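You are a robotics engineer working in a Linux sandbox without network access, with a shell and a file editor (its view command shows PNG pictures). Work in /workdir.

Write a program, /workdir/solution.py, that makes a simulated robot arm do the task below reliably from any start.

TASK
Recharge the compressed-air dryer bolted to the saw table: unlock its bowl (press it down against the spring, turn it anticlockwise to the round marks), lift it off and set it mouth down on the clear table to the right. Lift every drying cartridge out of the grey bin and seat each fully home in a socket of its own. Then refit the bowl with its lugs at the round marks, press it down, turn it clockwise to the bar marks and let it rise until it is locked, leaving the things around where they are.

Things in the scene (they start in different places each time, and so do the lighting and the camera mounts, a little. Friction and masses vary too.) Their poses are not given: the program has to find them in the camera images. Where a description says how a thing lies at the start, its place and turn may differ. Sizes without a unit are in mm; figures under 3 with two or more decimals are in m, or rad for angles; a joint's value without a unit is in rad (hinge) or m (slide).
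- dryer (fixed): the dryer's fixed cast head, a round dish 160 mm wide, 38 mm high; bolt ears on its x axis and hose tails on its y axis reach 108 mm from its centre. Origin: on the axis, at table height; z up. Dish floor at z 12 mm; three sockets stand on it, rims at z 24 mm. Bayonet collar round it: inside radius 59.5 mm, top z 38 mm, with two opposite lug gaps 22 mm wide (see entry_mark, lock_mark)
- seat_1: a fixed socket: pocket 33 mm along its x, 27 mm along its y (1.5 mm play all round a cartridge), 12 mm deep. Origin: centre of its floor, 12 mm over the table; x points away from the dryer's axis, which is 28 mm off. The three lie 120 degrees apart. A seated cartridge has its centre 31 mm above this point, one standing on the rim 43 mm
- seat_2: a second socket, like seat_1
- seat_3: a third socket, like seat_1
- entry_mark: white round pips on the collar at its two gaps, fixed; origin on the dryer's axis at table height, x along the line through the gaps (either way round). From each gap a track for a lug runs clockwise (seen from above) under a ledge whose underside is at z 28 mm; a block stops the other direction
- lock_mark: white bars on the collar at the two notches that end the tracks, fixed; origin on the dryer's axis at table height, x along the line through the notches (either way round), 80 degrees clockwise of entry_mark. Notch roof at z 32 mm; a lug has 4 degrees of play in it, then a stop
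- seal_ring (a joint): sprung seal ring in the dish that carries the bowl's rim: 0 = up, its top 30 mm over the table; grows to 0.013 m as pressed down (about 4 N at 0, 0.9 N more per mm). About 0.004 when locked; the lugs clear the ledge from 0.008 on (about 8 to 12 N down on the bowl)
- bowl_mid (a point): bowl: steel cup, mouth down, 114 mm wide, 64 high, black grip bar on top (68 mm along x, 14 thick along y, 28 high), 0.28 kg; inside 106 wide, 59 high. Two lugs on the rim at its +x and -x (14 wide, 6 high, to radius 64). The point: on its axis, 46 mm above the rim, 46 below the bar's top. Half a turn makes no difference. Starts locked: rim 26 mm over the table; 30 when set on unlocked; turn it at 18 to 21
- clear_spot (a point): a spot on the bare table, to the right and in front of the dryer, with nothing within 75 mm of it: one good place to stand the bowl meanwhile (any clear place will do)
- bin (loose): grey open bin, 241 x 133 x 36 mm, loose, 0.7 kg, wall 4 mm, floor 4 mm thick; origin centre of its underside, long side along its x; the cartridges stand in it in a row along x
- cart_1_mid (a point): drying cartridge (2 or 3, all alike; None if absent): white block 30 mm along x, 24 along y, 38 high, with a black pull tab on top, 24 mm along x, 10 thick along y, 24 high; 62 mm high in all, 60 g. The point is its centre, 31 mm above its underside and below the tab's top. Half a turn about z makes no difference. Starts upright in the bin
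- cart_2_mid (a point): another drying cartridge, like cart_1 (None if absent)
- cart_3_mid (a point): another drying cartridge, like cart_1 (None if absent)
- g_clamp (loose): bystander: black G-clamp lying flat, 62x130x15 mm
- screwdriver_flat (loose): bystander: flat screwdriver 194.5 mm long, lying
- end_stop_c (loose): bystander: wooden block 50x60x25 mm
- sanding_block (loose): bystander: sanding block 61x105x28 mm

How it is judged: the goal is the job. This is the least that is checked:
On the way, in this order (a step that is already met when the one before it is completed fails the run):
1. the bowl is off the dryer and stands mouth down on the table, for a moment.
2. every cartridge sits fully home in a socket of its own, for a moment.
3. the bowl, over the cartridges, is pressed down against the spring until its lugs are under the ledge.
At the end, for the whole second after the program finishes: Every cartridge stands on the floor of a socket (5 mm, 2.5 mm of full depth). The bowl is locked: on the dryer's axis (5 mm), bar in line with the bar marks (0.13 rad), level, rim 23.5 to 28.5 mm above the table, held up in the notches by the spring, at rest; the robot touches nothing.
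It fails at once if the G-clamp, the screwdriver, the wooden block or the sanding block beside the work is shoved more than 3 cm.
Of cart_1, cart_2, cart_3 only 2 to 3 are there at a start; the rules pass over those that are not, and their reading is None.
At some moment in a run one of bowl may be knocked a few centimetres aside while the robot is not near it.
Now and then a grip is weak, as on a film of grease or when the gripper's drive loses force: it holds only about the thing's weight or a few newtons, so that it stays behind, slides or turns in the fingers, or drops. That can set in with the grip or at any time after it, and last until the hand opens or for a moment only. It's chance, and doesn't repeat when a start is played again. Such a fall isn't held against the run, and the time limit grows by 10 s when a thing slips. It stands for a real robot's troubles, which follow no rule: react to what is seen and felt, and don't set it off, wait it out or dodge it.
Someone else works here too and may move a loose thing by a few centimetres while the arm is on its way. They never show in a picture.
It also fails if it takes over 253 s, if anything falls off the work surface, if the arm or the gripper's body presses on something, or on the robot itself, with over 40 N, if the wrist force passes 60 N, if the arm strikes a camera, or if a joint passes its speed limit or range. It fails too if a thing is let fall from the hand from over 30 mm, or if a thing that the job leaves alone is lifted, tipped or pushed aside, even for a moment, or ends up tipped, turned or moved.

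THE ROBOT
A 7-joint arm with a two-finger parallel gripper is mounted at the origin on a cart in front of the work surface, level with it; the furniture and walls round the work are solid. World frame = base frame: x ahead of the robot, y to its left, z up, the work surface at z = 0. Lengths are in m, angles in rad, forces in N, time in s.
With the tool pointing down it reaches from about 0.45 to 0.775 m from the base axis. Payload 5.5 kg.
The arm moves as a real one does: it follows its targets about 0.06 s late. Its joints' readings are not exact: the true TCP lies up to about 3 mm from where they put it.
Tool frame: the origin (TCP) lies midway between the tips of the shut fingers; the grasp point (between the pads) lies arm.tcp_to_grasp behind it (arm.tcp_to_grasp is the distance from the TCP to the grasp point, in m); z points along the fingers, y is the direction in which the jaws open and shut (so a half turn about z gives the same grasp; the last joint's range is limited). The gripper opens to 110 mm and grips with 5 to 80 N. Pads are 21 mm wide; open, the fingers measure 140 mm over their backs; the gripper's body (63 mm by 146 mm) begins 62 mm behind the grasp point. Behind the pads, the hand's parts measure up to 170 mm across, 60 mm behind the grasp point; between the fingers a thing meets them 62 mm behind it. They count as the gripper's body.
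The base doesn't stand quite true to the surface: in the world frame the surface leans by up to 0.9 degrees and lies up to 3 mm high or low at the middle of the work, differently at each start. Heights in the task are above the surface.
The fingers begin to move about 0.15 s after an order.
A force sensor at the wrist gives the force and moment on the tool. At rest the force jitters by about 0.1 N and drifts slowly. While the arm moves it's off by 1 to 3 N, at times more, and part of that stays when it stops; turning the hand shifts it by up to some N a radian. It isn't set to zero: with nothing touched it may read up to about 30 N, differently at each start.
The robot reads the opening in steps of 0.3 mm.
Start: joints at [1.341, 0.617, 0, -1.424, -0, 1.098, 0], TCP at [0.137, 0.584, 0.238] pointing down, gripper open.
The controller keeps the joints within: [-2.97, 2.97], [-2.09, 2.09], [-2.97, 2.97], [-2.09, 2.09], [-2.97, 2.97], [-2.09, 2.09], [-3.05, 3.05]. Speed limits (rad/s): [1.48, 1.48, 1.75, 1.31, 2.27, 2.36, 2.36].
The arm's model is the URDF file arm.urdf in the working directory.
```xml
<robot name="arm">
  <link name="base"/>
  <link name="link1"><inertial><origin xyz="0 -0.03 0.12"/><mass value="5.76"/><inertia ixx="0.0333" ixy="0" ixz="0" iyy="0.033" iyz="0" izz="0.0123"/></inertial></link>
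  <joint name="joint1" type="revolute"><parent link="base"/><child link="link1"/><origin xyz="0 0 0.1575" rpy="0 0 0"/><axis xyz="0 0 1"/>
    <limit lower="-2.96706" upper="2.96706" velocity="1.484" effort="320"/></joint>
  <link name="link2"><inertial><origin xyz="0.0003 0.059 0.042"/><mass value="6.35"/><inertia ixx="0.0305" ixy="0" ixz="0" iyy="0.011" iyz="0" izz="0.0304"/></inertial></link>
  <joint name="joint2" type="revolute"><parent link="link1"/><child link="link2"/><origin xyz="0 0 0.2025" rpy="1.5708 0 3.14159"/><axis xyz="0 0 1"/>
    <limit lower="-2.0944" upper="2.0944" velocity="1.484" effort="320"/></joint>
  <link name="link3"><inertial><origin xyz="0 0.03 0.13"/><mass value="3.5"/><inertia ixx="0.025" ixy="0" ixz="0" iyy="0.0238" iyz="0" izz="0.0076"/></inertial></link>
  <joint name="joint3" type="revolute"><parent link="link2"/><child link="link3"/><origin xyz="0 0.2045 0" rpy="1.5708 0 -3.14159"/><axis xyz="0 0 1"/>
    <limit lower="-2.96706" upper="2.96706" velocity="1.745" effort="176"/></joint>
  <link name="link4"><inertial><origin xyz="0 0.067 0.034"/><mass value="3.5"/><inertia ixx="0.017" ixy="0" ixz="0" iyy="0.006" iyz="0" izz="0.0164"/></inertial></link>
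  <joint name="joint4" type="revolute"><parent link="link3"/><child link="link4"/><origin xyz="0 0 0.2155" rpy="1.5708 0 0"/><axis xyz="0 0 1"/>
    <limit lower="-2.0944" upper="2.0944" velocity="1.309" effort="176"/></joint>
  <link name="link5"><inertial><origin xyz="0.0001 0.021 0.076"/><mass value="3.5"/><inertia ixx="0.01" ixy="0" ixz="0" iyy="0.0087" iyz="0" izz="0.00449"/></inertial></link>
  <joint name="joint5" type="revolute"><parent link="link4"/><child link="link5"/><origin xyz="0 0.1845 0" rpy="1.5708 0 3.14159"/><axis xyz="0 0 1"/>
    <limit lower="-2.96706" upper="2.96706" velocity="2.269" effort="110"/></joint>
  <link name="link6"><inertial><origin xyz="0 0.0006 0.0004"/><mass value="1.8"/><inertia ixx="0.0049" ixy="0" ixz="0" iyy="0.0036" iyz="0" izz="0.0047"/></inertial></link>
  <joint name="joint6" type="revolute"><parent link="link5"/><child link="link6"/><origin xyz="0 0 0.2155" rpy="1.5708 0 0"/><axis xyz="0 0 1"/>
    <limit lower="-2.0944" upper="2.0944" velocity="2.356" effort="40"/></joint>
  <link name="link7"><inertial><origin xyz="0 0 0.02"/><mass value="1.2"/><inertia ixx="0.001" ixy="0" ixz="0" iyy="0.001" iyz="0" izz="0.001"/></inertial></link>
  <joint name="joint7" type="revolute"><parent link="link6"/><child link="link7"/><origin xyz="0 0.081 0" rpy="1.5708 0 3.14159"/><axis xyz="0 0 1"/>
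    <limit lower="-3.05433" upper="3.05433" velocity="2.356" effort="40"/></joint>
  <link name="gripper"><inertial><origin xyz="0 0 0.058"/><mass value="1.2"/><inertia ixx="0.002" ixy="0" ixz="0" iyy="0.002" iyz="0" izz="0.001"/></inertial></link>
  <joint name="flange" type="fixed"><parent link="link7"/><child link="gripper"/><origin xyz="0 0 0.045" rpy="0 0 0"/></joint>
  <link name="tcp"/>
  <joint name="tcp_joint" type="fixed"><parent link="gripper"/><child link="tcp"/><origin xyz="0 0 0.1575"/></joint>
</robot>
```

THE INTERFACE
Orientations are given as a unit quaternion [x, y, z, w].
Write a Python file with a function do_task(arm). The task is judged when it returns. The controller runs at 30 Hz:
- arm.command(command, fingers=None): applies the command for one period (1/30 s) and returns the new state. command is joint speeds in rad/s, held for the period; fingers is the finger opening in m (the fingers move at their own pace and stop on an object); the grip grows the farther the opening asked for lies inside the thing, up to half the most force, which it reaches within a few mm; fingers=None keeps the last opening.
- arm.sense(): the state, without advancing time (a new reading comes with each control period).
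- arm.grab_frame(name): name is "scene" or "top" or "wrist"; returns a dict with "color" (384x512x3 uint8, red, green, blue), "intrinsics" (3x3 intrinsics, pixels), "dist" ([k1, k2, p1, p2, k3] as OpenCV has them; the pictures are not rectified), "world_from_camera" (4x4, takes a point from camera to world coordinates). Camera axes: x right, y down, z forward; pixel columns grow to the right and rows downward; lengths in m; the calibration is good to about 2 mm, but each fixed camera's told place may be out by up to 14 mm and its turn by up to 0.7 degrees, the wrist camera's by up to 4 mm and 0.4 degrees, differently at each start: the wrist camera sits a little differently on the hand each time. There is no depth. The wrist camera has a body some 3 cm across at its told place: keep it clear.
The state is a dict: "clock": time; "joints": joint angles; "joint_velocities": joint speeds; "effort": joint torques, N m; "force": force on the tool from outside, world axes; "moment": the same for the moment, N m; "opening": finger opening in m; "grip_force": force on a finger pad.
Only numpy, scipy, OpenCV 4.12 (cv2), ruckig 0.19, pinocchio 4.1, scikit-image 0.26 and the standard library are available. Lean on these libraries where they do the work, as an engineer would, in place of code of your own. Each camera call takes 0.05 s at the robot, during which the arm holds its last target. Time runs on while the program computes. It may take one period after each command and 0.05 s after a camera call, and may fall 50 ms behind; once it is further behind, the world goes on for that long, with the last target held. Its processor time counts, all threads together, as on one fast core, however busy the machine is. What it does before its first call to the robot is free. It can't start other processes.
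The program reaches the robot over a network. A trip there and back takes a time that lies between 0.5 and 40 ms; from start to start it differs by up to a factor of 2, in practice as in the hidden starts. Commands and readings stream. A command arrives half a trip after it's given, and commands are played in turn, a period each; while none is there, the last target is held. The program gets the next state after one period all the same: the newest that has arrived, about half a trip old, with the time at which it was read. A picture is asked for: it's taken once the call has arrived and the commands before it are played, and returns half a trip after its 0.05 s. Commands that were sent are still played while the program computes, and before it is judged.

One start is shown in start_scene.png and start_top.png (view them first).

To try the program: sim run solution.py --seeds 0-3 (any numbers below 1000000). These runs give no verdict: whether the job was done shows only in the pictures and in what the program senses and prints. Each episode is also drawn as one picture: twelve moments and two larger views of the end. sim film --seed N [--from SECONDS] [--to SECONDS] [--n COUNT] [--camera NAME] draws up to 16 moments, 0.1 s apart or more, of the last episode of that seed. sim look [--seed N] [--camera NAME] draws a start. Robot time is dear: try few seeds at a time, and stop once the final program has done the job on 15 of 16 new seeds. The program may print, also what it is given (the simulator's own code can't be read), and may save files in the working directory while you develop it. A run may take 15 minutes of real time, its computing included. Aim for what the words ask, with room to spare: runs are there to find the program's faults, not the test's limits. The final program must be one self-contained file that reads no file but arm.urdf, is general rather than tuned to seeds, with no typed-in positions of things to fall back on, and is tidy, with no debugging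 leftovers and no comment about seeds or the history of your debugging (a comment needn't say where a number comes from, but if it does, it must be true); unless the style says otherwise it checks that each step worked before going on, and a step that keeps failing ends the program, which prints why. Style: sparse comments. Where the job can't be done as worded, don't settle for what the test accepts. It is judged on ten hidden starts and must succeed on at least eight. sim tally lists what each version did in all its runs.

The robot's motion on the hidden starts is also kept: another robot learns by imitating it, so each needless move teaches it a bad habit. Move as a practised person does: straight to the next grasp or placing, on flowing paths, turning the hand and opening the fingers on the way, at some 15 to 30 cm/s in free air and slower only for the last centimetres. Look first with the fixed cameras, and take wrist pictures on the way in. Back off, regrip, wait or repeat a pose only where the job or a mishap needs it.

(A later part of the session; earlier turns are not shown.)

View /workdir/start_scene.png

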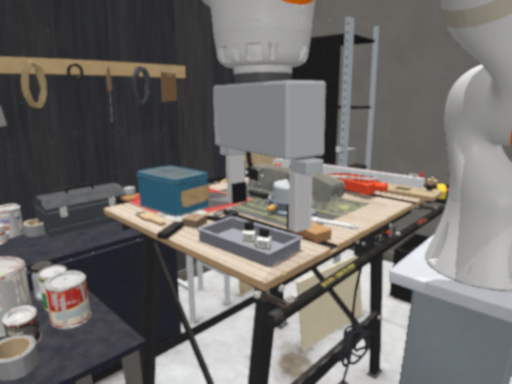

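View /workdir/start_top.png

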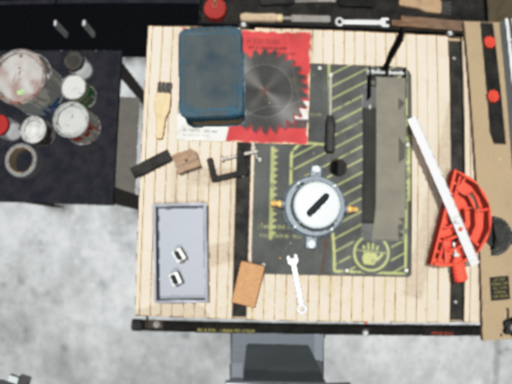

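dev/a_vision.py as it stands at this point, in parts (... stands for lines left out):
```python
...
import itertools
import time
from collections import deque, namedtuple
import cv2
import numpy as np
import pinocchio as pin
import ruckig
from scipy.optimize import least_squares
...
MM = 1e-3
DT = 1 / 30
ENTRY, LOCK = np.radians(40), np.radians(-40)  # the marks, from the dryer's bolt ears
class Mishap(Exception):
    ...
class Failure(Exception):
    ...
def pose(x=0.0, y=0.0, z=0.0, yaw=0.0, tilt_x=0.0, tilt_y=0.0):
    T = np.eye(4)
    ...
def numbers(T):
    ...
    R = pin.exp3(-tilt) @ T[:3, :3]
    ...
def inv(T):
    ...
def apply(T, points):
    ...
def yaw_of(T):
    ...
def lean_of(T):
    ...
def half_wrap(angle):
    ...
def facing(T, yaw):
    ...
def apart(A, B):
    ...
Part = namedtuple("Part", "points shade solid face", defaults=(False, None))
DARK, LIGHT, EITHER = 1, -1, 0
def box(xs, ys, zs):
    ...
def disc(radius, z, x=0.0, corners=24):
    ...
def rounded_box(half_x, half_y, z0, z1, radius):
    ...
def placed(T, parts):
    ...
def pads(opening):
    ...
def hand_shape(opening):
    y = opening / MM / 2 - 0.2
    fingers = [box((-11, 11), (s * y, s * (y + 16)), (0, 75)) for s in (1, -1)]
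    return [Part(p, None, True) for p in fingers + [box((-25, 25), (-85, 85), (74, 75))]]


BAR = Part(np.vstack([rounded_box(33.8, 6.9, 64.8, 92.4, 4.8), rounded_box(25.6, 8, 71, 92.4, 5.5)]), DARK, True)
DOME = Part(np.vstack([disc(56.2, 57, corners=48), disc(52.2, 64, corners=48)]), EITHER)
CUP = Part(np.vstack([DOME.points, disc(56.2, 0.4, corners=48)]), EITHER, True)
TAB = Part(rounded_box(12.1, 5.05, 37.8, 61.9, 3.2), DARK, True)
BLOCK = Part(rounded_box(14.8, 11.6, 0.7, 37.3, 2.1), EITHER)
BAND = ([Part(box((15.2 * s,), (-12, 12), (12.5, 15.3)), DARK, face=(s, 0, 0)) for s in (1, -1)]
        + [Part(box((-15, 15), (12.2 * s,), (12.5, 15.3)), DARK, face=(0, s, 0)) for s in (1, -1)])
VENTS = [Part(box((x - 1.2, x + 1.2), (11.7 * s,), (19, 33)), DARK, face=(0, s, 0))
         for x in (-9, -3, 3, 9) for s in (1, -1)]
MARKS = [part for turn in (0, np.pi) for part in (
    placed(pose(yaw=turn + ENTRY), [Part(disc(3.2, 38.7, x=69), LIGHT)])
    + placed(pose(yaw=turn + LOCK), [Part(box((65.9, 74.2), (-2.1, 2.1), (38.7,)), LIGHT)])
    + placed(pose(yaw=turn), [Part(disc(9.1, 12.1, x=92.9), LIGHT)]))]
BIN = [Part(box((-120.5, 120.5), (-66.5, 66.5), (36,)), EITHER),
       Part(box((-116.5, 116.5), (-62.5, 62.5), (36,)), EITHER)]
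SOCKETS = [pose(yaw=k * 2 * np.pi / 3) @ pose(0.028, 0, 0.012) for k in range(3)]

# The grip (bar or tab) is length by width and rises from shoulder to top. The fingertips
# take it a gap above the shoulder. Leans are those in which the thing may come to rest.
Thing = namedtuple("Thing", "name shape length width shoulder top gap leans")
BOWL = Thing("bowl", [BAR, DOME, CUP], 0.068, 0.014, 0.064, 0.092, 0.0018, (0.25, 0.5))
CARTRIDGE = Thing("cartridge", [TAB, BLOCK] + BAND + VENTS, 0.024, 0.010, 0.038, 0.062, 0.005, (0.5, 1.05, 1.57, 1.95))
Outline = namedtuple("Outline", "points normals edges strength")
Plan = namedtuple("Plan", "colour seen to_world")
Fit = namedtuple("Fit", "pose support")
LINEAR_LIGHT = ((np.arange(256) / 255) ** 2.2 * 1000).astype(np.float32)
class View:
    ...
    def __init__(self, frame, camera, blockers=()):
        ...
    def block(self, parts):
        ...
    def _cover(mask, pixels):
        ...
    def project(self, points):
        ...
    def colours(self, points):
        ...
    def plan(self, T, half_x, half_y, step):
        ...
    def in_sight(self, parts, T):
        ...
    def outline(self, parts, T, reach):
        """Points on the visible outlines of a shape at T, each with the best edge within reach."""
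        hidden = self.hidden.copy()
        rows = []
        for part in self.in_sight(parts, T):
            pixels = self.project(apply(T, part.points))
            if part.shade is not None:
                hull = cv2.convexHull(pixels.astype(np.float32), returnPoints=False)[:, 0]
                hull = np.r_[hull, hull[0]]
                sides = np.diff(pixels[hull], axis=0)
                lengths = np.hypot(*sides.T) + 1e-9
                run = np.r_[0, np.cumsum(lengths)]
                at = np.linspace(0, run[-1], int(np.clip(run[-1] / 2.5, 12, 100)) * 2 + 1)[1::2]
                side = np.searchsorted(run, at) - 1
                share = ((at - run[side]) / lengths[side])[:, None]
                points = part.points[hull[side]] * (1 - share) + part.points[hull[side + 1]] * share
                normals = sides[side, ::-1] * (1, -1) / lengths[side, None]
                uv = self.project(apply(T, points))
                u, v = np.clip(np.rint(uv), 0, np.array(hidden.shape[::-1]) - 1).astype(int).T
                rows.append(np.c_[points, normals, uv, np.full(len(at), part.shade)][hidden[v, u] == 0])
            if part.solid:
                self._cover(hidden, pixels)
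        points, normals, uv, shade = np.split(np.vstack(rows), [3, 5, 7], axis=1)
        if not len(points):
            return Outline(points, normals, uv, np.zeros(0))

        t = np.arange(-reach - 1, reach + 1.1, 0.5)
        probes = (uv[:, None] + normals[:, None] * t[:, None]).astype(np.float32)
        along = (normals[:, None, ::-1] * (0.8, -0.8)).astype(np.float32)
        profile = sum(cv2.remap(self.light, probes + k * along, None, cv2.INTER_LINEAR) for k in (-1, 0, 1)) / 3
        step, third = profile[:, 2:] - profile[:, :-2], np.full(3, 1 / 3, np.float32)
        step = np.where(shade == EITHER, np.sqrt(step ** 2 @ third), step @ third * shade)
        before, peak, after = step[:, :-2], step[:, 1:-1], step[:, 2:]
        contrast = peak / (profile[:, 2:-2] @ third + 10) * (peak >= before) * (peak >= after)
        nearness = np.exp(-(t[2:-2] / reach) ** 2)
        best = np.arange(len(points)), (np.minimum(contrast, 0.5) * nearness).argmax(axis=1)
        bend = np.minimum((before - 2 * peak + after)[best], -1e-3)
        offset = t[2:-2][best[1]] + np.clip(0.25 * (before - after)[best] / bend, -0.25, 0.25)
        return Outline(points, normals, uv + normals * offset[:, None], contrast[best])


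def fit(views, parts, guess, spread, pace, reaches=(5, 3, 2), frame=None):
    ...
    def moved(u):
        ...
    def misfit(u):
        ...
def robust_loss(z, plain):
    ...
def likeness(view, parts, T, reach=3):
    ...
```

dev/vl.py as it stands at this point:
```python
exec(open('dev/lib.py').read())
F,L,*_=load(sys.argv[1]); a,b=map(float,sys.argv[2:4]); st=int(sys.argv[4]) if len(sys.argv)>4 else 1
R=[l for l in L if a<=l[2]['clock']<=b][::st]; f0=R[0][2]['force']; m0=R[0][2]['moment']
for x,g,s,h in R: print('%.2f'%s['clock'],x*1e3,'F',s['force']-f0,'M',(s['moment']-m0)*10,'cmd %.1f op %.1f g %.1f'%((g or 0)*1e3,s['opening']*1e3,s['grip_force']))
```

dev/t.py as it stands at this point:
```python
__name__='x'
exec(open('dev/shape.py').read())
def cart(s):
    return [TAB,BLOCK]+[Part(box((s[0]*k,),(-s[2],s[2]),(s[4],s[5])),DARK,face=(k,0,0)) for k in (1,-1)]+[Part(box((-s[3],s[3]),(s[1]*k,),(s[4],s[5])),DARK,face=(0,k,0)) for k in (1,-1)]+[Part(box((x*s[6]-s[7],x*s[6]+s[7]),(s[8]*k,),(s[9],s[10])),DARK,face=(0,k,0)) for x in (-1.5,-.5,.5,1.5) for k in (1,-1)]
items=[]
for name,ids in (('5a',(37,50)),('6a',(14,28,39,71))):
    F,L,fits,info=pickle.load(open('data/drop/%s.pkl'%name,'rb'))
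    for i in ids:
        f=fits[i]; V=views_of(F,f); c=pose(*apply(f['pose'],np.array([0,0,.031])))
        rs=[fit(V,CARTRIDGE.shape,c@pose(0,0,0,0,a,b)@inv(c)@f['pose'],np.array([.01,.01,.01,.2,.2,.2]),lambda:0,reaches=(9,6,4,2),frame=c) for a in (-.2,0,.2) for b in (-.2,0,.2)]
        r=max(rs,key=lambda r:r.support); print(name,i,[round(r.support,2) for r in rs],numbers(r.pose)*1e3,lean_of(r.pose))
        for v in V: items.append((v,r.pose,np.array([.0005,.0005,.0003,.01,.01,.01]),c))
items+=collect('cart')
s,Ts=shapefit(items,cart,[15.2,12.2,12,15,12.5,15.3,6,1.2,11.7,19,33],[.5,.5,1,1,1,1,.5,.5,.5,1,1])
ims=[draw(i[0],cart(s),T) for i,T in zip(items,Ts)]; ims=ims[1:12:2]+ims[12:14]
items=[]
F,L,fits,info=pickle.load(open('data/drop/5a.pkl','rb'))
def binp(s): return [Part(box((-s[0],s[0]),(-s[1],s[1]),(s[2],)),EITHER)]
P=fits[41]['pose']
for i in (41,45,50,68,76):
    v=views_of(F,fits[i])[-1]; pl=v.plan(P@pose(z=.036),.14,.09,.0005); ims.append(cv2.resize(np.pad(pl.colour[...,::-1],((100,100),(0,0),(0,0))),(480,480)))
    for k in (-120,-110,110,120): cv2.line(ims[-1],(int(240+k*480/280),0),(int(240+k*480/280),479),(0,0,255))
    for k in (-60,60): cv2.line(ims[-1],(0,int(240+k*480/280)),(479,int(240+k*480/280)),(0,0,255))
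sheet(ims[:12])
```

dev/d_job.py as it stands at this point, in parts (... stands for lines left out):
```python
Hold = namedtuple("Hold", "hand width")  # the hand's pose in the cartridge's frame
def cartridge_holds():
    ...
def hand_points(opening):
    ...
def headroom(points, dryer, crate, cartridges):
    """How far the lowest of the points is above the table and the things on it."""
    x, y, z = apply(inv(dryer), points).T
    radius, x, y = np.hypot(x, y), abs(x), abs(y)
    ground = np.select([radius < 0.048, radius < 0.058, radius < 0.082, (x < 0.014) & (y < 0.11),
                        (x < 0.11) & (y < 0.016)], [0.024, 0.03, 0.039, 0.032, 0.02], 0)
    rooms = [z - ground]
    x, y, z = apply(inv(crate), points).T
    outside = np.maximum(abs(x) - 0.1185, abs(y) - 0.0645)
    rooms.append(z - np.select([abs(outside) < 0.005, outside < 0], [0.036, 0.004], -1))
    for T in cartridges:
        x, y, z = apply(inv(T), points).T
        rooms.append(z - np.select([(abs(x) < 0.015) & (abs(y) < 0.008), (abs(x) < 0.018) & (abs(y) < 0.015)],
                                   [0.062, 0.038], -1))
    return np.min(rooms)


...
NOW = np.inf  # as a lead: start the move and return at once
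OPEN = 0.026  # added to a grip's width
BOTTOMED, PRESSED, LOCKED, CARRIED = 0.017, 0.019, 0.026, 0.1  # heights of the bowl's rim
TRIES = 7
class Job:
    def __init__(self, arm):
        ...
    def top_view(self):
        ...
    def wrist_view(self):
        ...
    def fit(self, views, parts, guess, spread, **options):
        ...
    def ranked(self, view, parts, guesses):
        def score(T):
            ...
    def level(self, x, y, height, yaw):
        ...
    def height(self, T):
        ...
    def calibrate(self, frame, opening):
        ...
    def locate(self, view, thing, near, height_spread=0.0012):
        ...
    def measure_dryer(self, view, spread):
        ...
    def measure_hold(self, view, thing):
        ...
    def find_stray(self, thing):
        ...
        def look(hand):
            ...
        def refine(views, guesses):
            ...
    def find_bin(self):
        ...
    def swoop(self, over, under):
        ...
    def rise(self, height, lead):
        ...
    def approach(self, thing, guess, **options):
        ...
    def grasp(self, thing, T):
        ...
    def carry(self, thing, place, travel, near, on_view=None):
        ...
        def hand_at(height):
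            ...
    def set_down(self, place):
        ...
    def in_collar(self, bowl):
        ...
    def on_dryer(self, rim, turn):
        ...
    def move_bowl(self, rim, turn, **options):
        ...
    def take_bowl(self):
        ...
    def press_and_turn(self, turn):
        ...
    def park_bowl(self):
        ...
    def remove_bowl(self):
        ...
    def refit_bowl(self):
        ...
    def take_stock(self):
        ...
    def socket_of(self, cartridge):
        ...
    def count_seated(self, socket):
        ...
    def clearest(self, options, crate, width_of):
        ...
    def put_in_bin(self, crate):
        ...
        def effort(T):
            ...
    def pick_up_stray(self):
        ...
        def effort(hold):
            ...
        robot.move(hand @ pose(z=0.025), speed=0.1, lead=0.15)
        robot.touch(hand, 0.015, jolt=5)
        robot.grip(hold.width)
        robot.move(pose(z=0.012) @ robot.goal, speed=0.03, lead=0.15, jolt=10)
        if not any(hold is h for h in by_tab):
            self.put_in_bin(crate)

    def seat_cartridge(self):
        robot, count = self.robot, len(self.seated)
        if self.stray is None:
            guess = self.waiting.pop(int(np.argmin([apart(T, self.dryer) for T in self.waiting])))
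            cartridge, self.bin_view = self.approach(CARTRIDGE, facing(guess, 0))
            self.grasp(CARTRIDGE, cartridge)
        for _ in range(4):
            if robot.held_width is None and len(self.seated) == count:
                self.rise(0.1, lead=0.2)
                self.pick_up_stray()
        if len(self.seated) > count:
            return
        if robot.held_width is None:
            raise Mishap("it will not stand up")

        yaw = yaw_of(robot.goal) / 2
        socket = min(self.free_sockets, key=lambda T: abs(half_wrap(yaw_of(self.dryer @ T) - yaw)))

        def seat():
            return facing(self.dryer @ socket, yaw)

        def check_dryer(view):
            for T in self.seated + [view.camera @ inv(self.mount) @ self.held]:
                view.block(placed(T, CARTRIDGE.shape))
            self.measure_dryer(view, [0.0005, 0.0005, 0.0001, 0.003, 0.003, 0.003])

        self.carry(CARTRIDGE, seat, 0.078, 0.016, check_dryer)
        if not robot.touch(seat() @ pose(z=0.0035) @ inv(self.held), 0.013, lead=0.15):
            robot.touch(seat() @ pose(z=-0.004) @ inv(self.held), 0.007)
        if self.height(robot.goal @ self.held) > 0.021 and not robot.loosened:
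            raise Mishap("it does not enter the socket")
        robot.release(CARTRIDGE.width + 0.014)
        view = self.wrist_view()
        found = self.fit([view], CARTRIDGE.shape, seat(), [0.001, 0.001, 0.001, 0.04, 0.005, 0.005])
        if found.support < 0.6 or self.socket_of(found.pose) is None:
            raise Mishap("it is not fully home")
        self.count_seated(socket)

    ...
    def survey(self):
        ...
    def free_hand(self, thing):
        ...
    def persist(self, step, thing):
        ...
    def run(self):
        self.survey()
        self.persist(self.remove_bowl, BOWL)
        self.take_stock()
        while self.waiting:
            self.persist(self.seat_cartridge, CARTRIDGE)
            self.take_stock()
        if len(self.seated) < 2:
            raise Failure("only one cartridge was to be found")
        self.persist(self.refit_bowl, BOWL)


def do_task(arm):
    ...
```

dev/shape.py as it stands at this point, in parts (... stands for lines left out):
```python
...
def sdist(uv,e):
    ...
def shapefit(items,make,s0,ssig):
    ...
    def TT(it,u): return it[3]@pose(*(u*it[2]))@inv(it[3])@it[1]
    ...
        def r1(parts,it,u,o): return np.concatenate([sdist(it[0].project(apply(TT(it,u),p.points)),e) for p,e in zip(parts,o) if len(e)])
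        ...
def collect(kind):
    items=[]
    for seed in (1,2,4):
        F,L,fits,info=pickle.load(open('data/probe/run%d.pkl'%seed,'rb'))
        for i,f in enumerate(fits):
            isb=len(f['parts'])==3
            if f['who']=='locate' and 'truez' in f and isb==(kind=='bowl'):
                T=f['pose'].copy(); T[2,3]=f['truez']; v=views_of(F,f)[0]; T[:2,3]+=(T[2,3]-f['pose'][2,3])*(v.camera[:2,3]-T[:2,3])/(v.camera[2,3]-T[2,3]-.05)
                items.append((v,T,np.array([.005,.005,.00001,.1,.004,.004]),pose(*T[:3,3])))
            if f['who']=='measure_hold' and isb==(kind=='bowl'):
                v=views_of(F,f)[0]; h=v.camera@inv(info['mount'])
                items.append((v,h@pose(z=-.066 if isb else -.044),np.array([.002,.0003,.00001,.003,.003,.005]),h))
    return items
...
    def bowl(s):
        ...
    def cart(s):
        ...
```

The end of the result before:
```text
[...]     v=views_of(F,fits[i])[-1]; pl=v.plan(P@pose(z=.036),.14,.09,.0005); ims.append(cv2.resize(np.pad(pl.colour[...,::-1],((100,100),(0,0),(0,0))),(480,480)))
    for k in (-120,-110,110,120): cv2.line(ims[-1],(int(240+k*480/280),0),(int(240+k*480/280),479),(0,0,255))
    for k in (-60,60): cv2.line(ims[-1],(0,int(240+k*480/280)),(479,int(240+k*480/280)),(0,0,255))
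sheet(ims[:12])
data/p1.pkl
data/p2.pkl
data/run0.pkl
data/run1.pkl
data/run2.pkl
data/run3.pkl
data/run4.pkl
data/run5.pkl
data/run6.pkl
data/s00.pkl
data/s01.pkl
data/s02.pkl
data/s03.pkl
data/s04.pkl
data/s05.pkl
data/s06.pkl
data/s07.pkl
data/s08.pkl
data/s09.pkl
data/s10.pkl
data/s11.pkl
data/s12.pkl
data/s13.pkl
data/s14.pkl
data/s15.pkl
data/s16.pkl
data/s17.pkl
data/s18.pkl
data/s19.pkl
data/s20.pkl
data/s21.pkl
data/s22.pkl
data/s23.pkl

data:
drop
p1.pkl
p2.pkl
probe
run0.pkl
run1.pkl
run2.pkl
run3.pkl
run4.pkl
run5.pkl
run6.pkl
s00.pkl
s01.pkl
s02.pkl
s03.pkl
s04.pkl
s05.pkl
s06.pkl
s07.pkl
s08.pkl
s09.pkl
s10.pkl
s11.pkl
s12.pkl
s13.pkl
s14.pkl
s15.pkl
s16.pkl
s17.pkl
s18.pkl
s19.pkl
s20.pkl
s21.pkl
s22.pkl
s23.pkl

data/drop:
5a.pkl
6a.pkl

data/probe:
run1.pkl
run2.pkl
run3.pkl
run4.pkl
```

```bash
cd /workdir; cat > /tmp/e.py <<'E'
exec(open('dev/ed.py').read())
rep('a_vision',"        rows = []\n        for part in self.in_sight","        rows = [np.zeros((0, 8))]\n        for part in self.in_sight")
E
python3 /tmp/e.py; time python3 dev/t.py
```

```text
5a 37 [np.float64(0.72), np.float64(0.56), np.float64(0.56), np.float64(0.72), np.float64(0.72), np.float64(0.57), np.float64(0.72), np.float64(0.66), np.float64(0.44)] [ 578.56   87.61   47.62  650.5  1851.65  653.89] 1.9637192526663059
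5a 50 [np.float64(0.75), np.float64(0.76), np.float64(0.49), np.float64(0.76), np.float64(0.76), np.float64(0.76), np.float64(0.76), np.float64(0.76), np.float64(0.75)] [  460.22   262.37    19.43 -2588.06 -1398.57  -908.62] 1.6678062485349787
6a 14 [np.float64(0.81), np.float64(0.81), np.float64(0.81), np.float64(0.8), np.float64(0.81), np.float64(0.81), np.float64(0.8), np.float64(0.8), np.float64(0.63)] [ 470.06  104.49   17.18 -421.01 1492.39 -665.46] 1.6340366907492694
6a 28 [np.float64(0.72), np.float64(0.72), np.float64(0.56), np.float64(0.72), np.float64(0.71), np.float64(0.72), np.float64(0.72), np.float64(0.72), np.float64(0.73)] [ 492.43  281.69   24.13  182.54 1639.62  316.75] 1.669938606688021
6a 39 [np.float64(0.88), np.float64(0.77), np.float64(0.85), np.float64(0.76), np.float64(0.77), np.float64(0.77), np.float64(0.76), np.float64(0.76), np.float64(0.35)] [463.36 264.4    7.52 758.9    3.32  -7.84] 0.008515393808026541
6a 71 [np.float64(0.53), np.float64(0.53), np.float64(0.52), np.float64(0.75), np.float64(0.75), np.float64(0.75), np.float64(0.75), np.float64(0.74), np.float64(0.76)] [  380.8    263.2     16.03 -2903.64 -1510.64  -368.51] 1.5549345795452467
shape [14.69 11.57 12.12 15.41 12.81 16.43  6.01  1.49 12.36 19.05 32.9 ] med 0.2702364479981867

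real	0m15.050s
user	0m13.048s
sys	0m0.723s
```

View /workdir/pics/m.png

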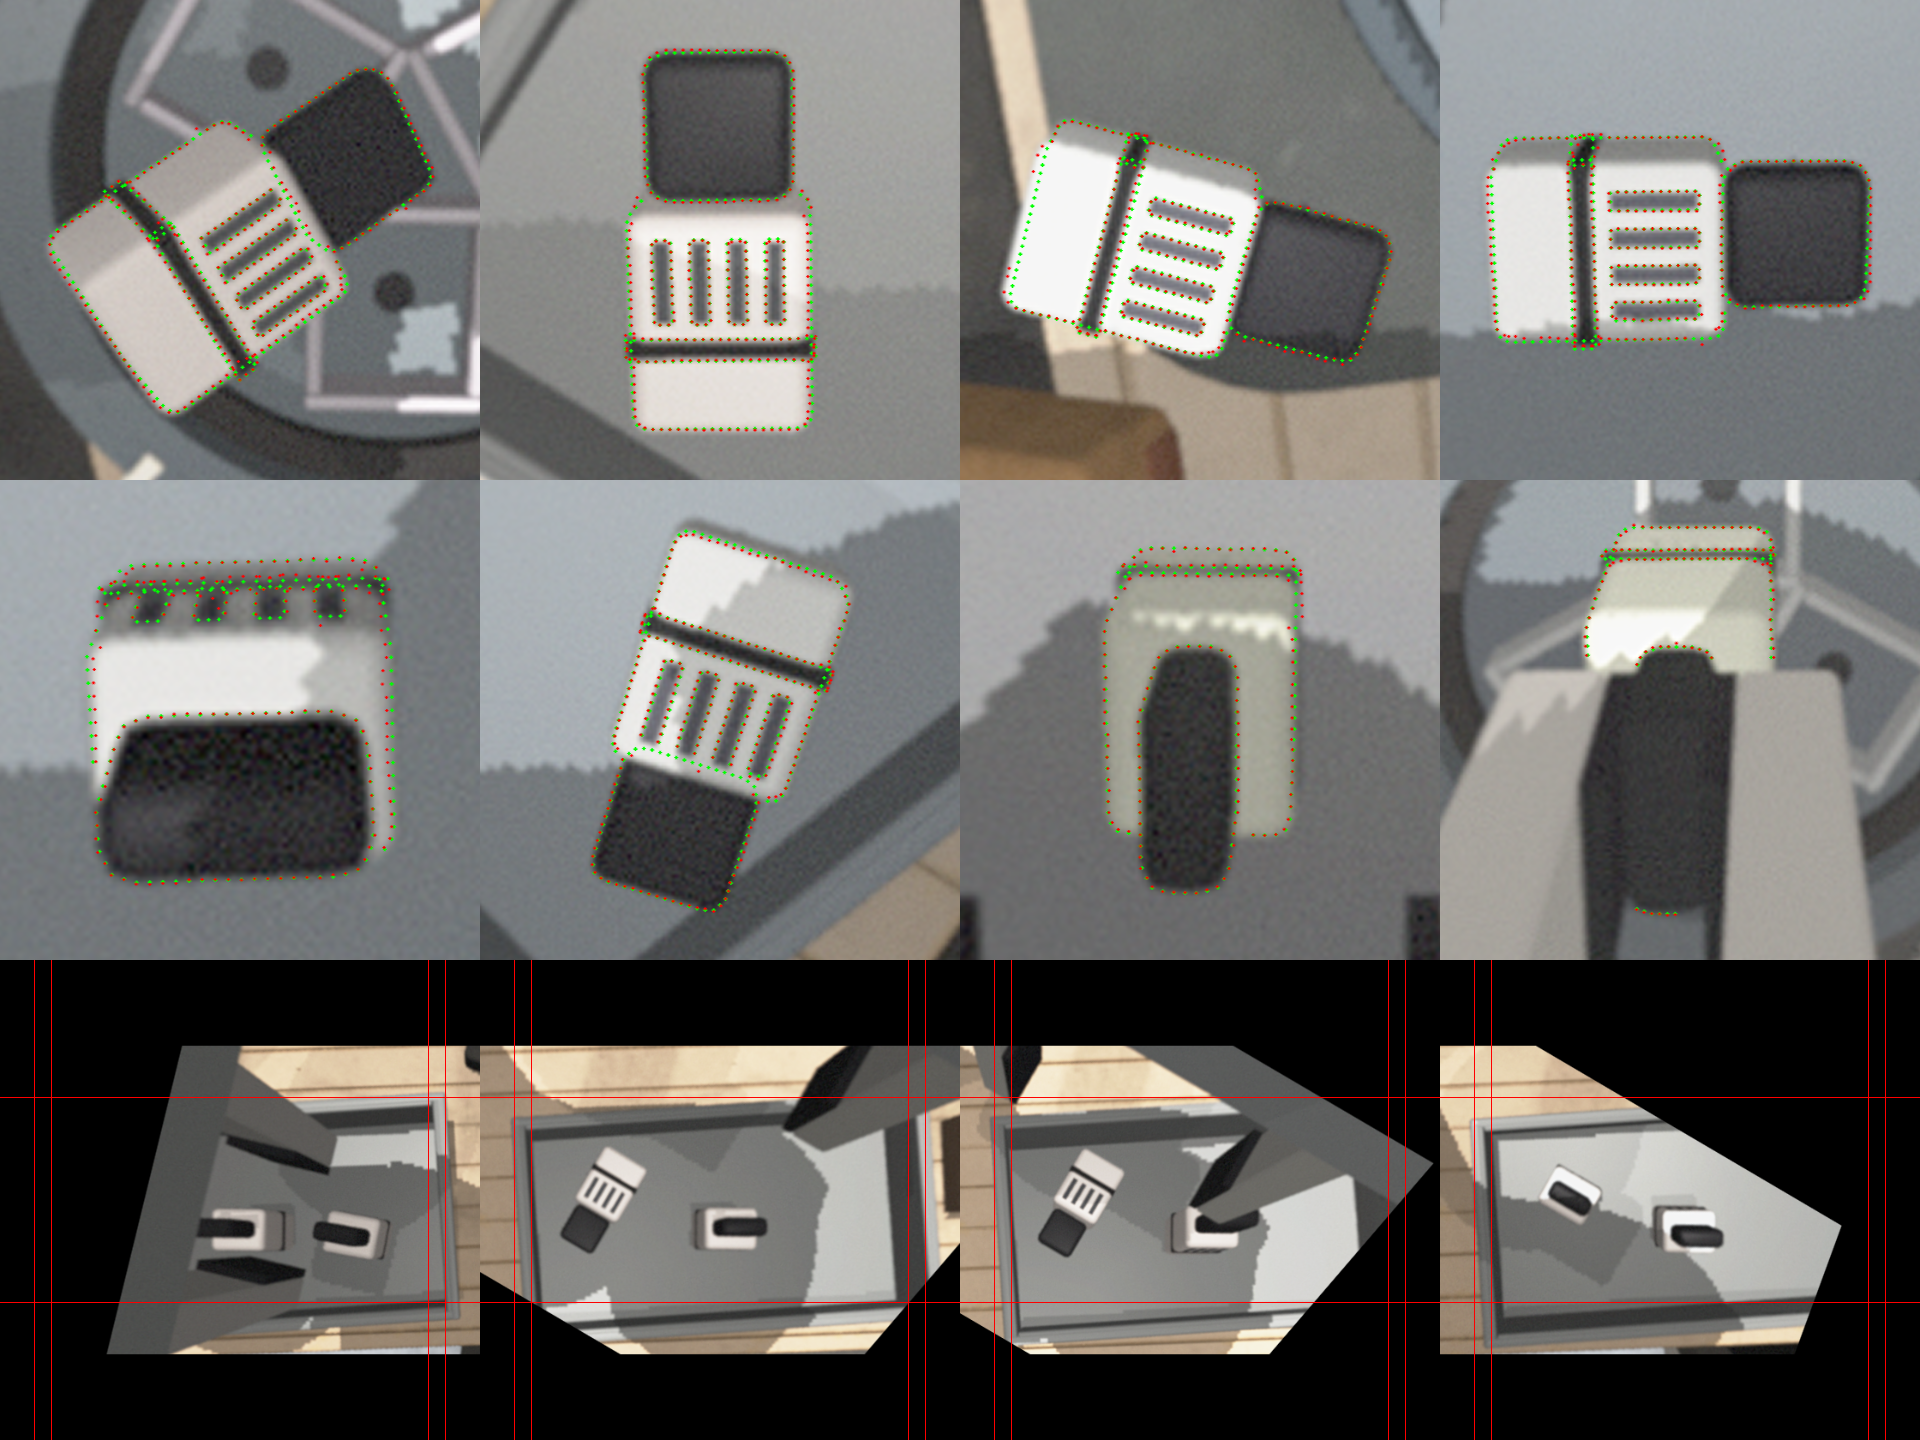

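```bash
cd /workdir; cat > dev/t.py <<'E'
exec(open('dev/lib.py').read())
F,L,fits,info=pickle.load(open('data/drop/5a.pkl','rb'))
P=fits[41]['pose']@pose(0,-.008,0,-.065)
ims=[]
for i in (41,45,50,76):
    v=views_of(F,fits[i])[-1]; pl=v.plan(P@pose(z=.036),.14,.09,.0003); im=pl.colour[...,::-1].copy()
    for k in (-120.5,-110,110,120.5): x=int((k+140)/.3); im[::4,x]=(0,0,255)
    for k in (-66.5,-56,56,66.5): x=int((k+90)/.3); im[x,::4]=(0,0,255)
    ims.append(im)
sheet(ims,2)
E
python3 dev/t.py
```

View /workdir/pics/m.png

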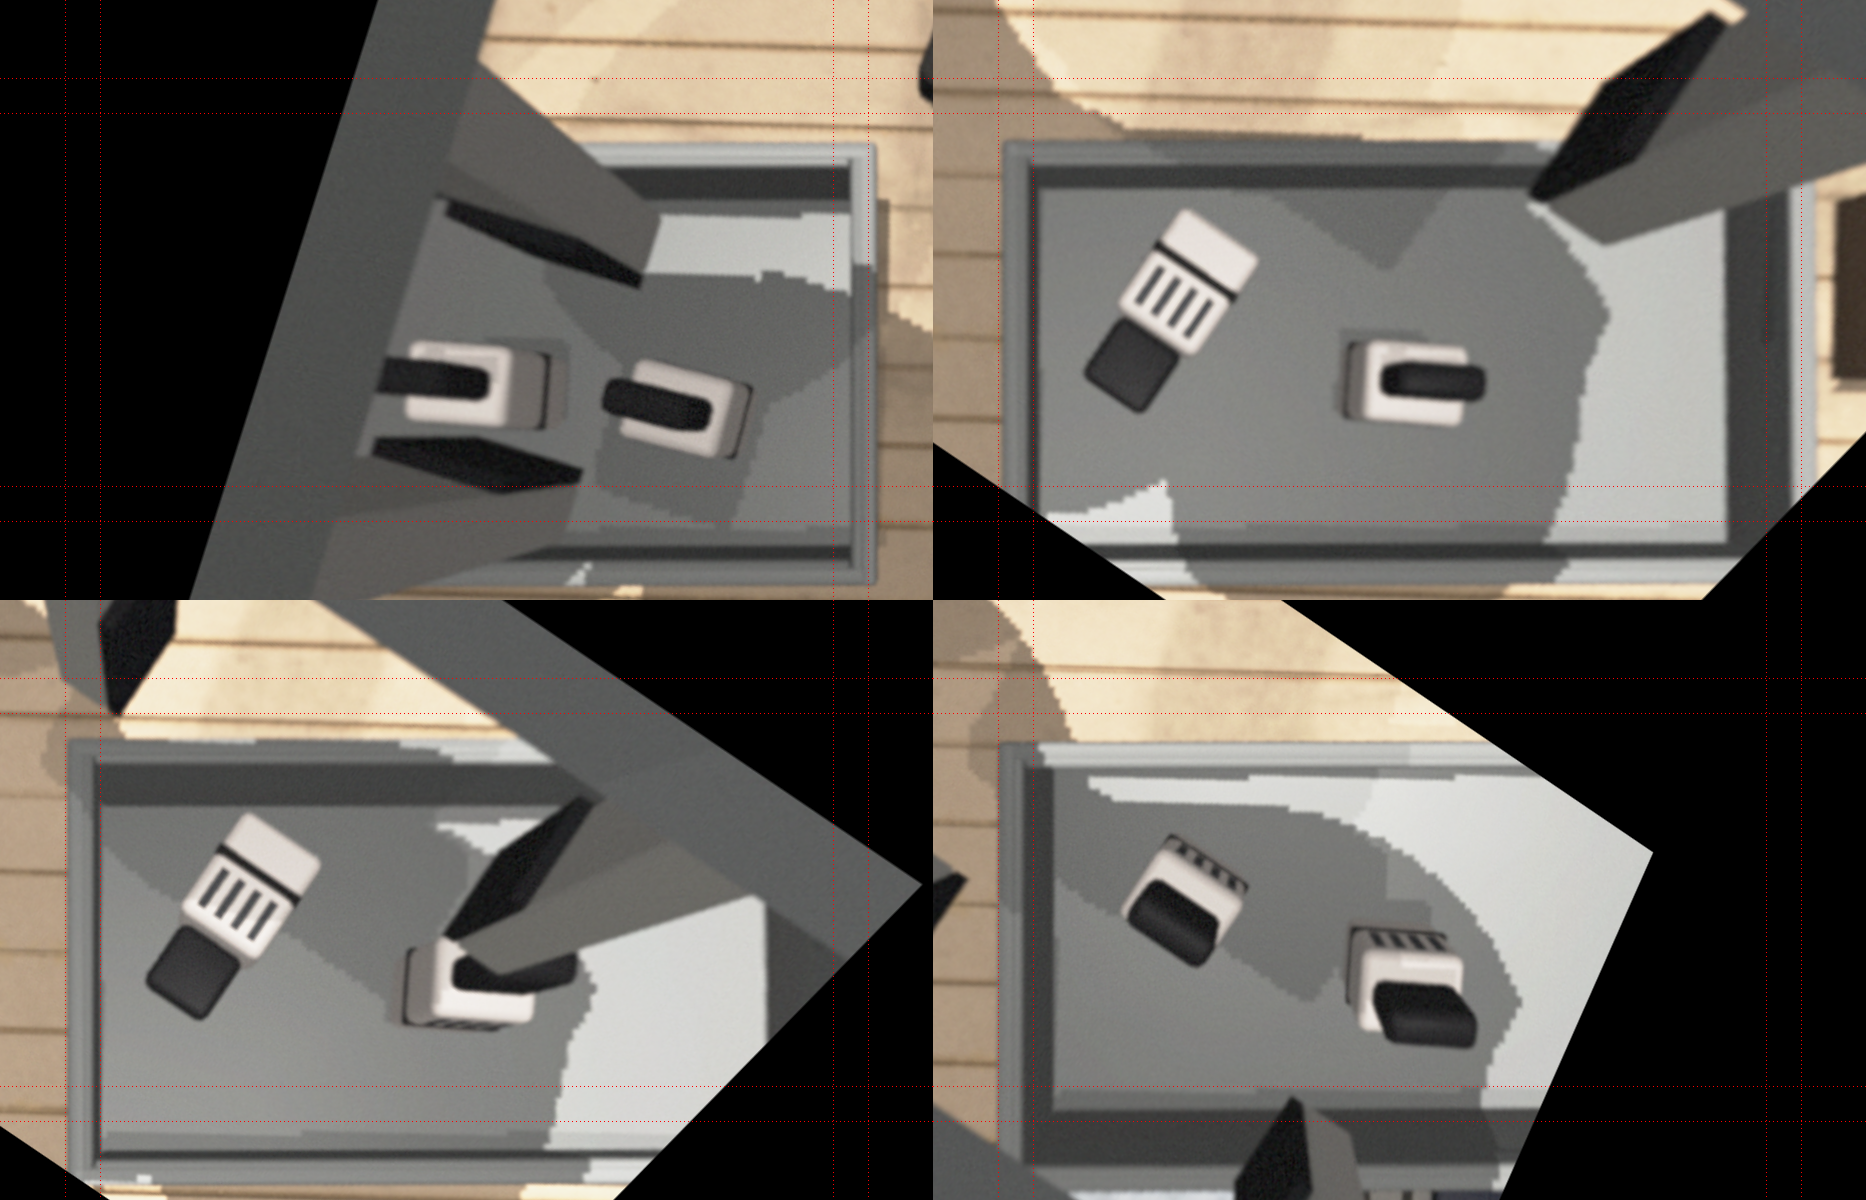

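```bash
cd /workdir; cat > /tmp/e.py <<'E'
exec(open('dev/ed.py').read())
rep('a_vision',"(-116.5, 116.5), (-62.5, 62.5)","(-113, 113), (-59, 59)",
"box((15.2 * s,), (-12, 12), (12.5, 15.3))","box((15 * s,), (-12, 12), (12.7, 16.2))",
"box((-15, 15), (12.2 * s,), (12.5, 15.3))","box((-15, 15), (12 * s,), (12.7, 16.2))",
"box((x - 1.2, x + 1.2), (11.7 * s,), (19, 33))","box((x - 1.4, x + 1.4), (12 * s,), (19, 33))")
rep('d_job',"np.maximum(abs(x) - 0.1185, abs(y) - 0.0645)","np.maximum(abs(x) - 0.117, abs(y) - 0.063)","abs(outside) < 0.005, outside","abs(outside) < 0.006, outside")
E
python3 /tmp/e.py; cat > dev/t.py <<'E'
exec(open('dev/lib.py').read())
class R: pace=staticmethod(lambda:0)
ims=[]
for name in ['run0','run1','run2','run3','drop/5a','drop/6a']:
    F,L,fits,info=pickle.load(open('data/%s.pkl'%name,'rb'))
    J=Job.__new__(Job); J.robot=R; J.dryer=info['dryer']
    J.bin_top=View(F[0],info['shift']@F[0]['world_from_camera'])
    c=cartridges_from_above(J.bin_top,pose(.55,0,.004),.45); J.bin_place=J.level(*np.mean(c,axis=0)[:2,3],.004,0)
    k=0
    for f in fits:
        if f['who']=='locate' and f['pose'][1,3]>.18 and k<2:
            k+=1
            J.bin_view=views_of(F,f)[0]; t=time.process_time(); T=J.find_bin(); t=time.process_time()-t
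            g=bin_from_above(J.bin_top,J.bin_place); s=fit([J.bin_view],BIN,T,np.ones(6)*1e-5,lambda:0).support
            print(name,'%.2f'%s,'%.2fs'%t,numbers(T)*1e3,numbers(inv(g)@T)*1e3)
            im=J.bin_view.colour[...,::-1].copy()
            for p in BIN: cv2.polylines(im,[cv2.convexHull(J.bin_view.project(apply(T,p.points)).astype('i4'))],True,(0,255,0))
            ims.append(im)
            f2=fit([J.bin_view],CARTRIDGE.shape,f['guess'],f['spread'],lambda:0,**f['k']); print('    locate %.2f -> %.2f'%(f['support'],f2.support),numbers(inv(f['pose'])@f2.pose)*1e3, 'h %.1f'%(J.height(f2.pose)*1e3))
    for f in fits:
        if f['who'] in('measure_hold','seat_cartridge') and len(f['parts'])!=3 or (f['who'] in('measure_hold','seat_cartridge') and len(f['parts'][0][0])<60):
            f2=fit(views_of(F,f),CARTRIDGE.shape,f['guess'],f['spread'],lambda:0,**f['k']); print('   ',f['who'],'%.2f -> %.2f'%(f['support'],f2.support),numbers(inv(f['pose'])@f2.pose)*1e3)
sheet(ims)
E
python3 dev/t.py
```

View /workdir/pics/m.png

```text
run0 0.72 0.68s [472.  292.3   2.7 118.    7.1  -1.7] [ -0.3  -0.2  -1.1 -21.6  -0.    0.1]
    locate 0.93 -> 0.90 [ 0.5  0.  -0.7  1.9  0.4 -0.6] h 4.4
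run0 0.89 0.71s [469.2 291.2   3.4 117.    7.3  -2. ] [ -3.2  -0.8  -0.5 -22.7   0.1  -0.2]
    locate 0.89 -> 0.90 [ 0.5 -0.  -0.9 -1.7  0.1 -0.1] h 4.3
    measure_hold 0.90 -> 0.81 [-0.5  0.  -0.1  0.2  0.   7.4]
    seat_cartridge 0.84 -> 0.88 [-0.4  0.  -0.2  2.3 -0.3  5.4]
    measure_hold 0.74 -> 0.79 [-0.4  0.   0.   0.  -0.4  7.8]
    measure_hold 0.60 -> 0.77 [  3.    0.   -3.1  -0.2  -0.5 -92. ]
    measure_hold 0.53 -> 0.54 [-0.  -0.   0.4  0.  -0.1  2.5]
    seat_cartridge 0.83 -> 0.87 [-0.4  0.  -0.2  1.3  0.5  4.9]
run1 0.97 0.68s [ 497.3  266.6    0.2 2789.1   -3.4    7.7] [-1.5 -2.7 -0.2 -3.4 -0.1  0. ]
    locate 0.91 -> 0.93 [ 0.3 -0.1 -0.7  2.6  0.1 -0.1] h 3.8
run1 0.99 0.75s [ 496.9  266.5    0.4 2788.9   -3.5    7.5] [-1.1 -2.5 -0.1 -3.6 -0.   0.3]
    locate 0.89 -> 0.88 [ 0.2 -0.  -0.3 -0.2  0.5 -0.3] h 3.8
    measure_hold 0.86 -> 0.91 [-0.4  0.1 -0.3 -0.1  0.7  3.3]
    seat_cartridge 0.84 -> 0.86 [-0.5  0.  -0.2  1.   0.7  6. ]
    measure_hold 0.88 -> 0.90 [-0.3  0.1 -0.2 -0.   0.6  4.1]
    seat_cartridge 0.84 -> 0.86 [-0.5  0.1 -0.2  1.3  0.9  6.7]
    measure_hold 0.75 -> 0.90 [-0.3  0.  -0.3  0.3  0.   1.4]
    seat_cartridge 0.86 -> 0.87 [-0.3  0.1 -0.2  1.4  1.2  3.8]
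run2 0.75 0.84s [ 527.4  286.2    0.5 2868.2    5.3   -7. ] [-0.9  1.6  0.9  5.8  0.1  0.2]
    locate 0.88 -> 0.90 [ 0.6 -0.1 -1.   1.   0.  -0.6] h 4.0
run2 0.67 0.73s [ 521.3  287.3    0.2 2863.8    5.4   -6.9] [5.2 2.2 0.7 1.5 0.1 0. ]
    locate 0.89 -> 0.89 [ 0.3 -0.1 -0.6  1.5 -0.2  0. ] h 4.1
    measure_hold 0.76 -> 0.85 [-0.4  0.1 -0.5 -0.1  0.6  0.2]
    seat_cartridge 0.82 -> 0.84 [-0.4  0.  -0.3  0.9 -0.   3.5]
    measure_hold 0.88 -> 0.86 [-0.4  0.1 -0.4 -0.1  0.8  3.3]
    seat_cartridge 0.81 -> 0.86 [-0.5  0.  -0.1  2.3  0.4  7.5]
    measure_hold 0.87 -> 0.92 [-0.4  0.1 -0.3  0.1  0.6  2.7]
    seat_cartridge 0.80 -> 0.88 [-0.3  0.  -0.   7.9  0.4  3.7]
run3 0.71 0.72s [ 484.7  269.4   -5.4 2858.7    5.6  -20.1] [-0.8 -3.5 -1.5 -3.7  0.1 -0.1]
    locate 0.96 -> 0.95 [ 0.4 -0.  -0.6  0.2  0.4 -0.2] h 4.3
run3 0.68 0.72s [ 504.7  255.5   -4.8 2859.1    5.6  -20.2] [-23.8   4.3  -1.2  -3.3   0.   -0.1]
    locate 0.94 -> 0.94 [ 0.3  0.  -0.4  2.4  0.6  0.1] h 4.9
    measure_hold 0.90 -> 0.93 [-0.4  0.1 -0.3  0.   0.4  3.5]
    seat_cartridge 0.86 -> 0.86 [-0.4  0.  -0.2  1.4  0.5  5.8]
    measure_hold 0.90 -> 0.90 [-0.4  0.1  0.  -0.4  0.3  7. ]
    measure_hold 0.90 -> 0.91 [-0.4  0.   0.  -0.4  0.5  7.2]
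    measure_hold 0.90 -> 0.90 [-0.4  0.   0.  -0.5  0.2  7.5]
    seat_cartridge 0.80 -> 0.81 [-0.4  0.1 -0.2  1.8  0.9  4.8]
    measure_hold 0.89 -> 0.91 [-0.3  0.  -0.2 -0.2  0.6  3.8]
    seat_cartridge 0.80 -> 0.84 [-0.4  0.  -0.2  2.6  0.1  6.3]
drop/5a 0.93 0.66s [515.9 301.7   0.2 -32.5   4.5  -6.7] [ -1.2   3.    1.  -32.5  -0.   -0.1]
    locate 0.86 -> 0.88 [ 0.6 -0.1 -1.1  3.9 -0.3 -1.4] h 3.8
drop/5a 0.81 0.56s [538.  293.3   0.5 -33.2   4.5  -6.5] [ 21.   -5.3   1.3 -33.2  -0.1   0.1]
    locate 0.85 -> 0.87 [ 0.6 -0.1 -0.9  1.5  0.2 -1.4] h 3.8
    measure_hold 0.86 -> 0.90 [-0.3  0.1 -0.4  0.3  0.8 -0.5]
    seat_cartridge 0.81 -> 0.92 [-0.7 -0.  -0.3  1.5 -0.5 10.5]
    measure_hold 0.82 -> 0.87 [-0.3  0.1 -0.5  0.4  0.3 -0.3]
    seat_cartridge 0.79 -> 0.88 [-0.4 -0.  -0.3  1.4 -0.7  5.8]
drop/6a 0.55 0.66s [ 463.1  267.8    0.7 2825.4   -1.     2.6] [ -6.   -9.6  -1.3 -36.9  -0.1  -0.2]
    locate 0.85 -> 0.84 [ 0.3 -0.  -0.4 -1.1  0.5 -0.4] h 4.8
drop/6a 0.94 0.64s [ 455.3  261.8    4.1 2823.1   -0.6    2.8] [ -0.2  -1.6   2.  -39.2  -0.4  -0.5]
    locate 0.92 -> 0.92 [ 0.3 -0.  -0.5 -1.3  0.1 -0.3] h 4.6
    measure_hold 0.90 -> 0.92 [-0.3  0.  -0.3  0.1 -0.1  1.1]
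    seat_cartridge 0.81 -> 0.85 [-0.5  0.  -0.3  0.9  0.1  5.6]
```

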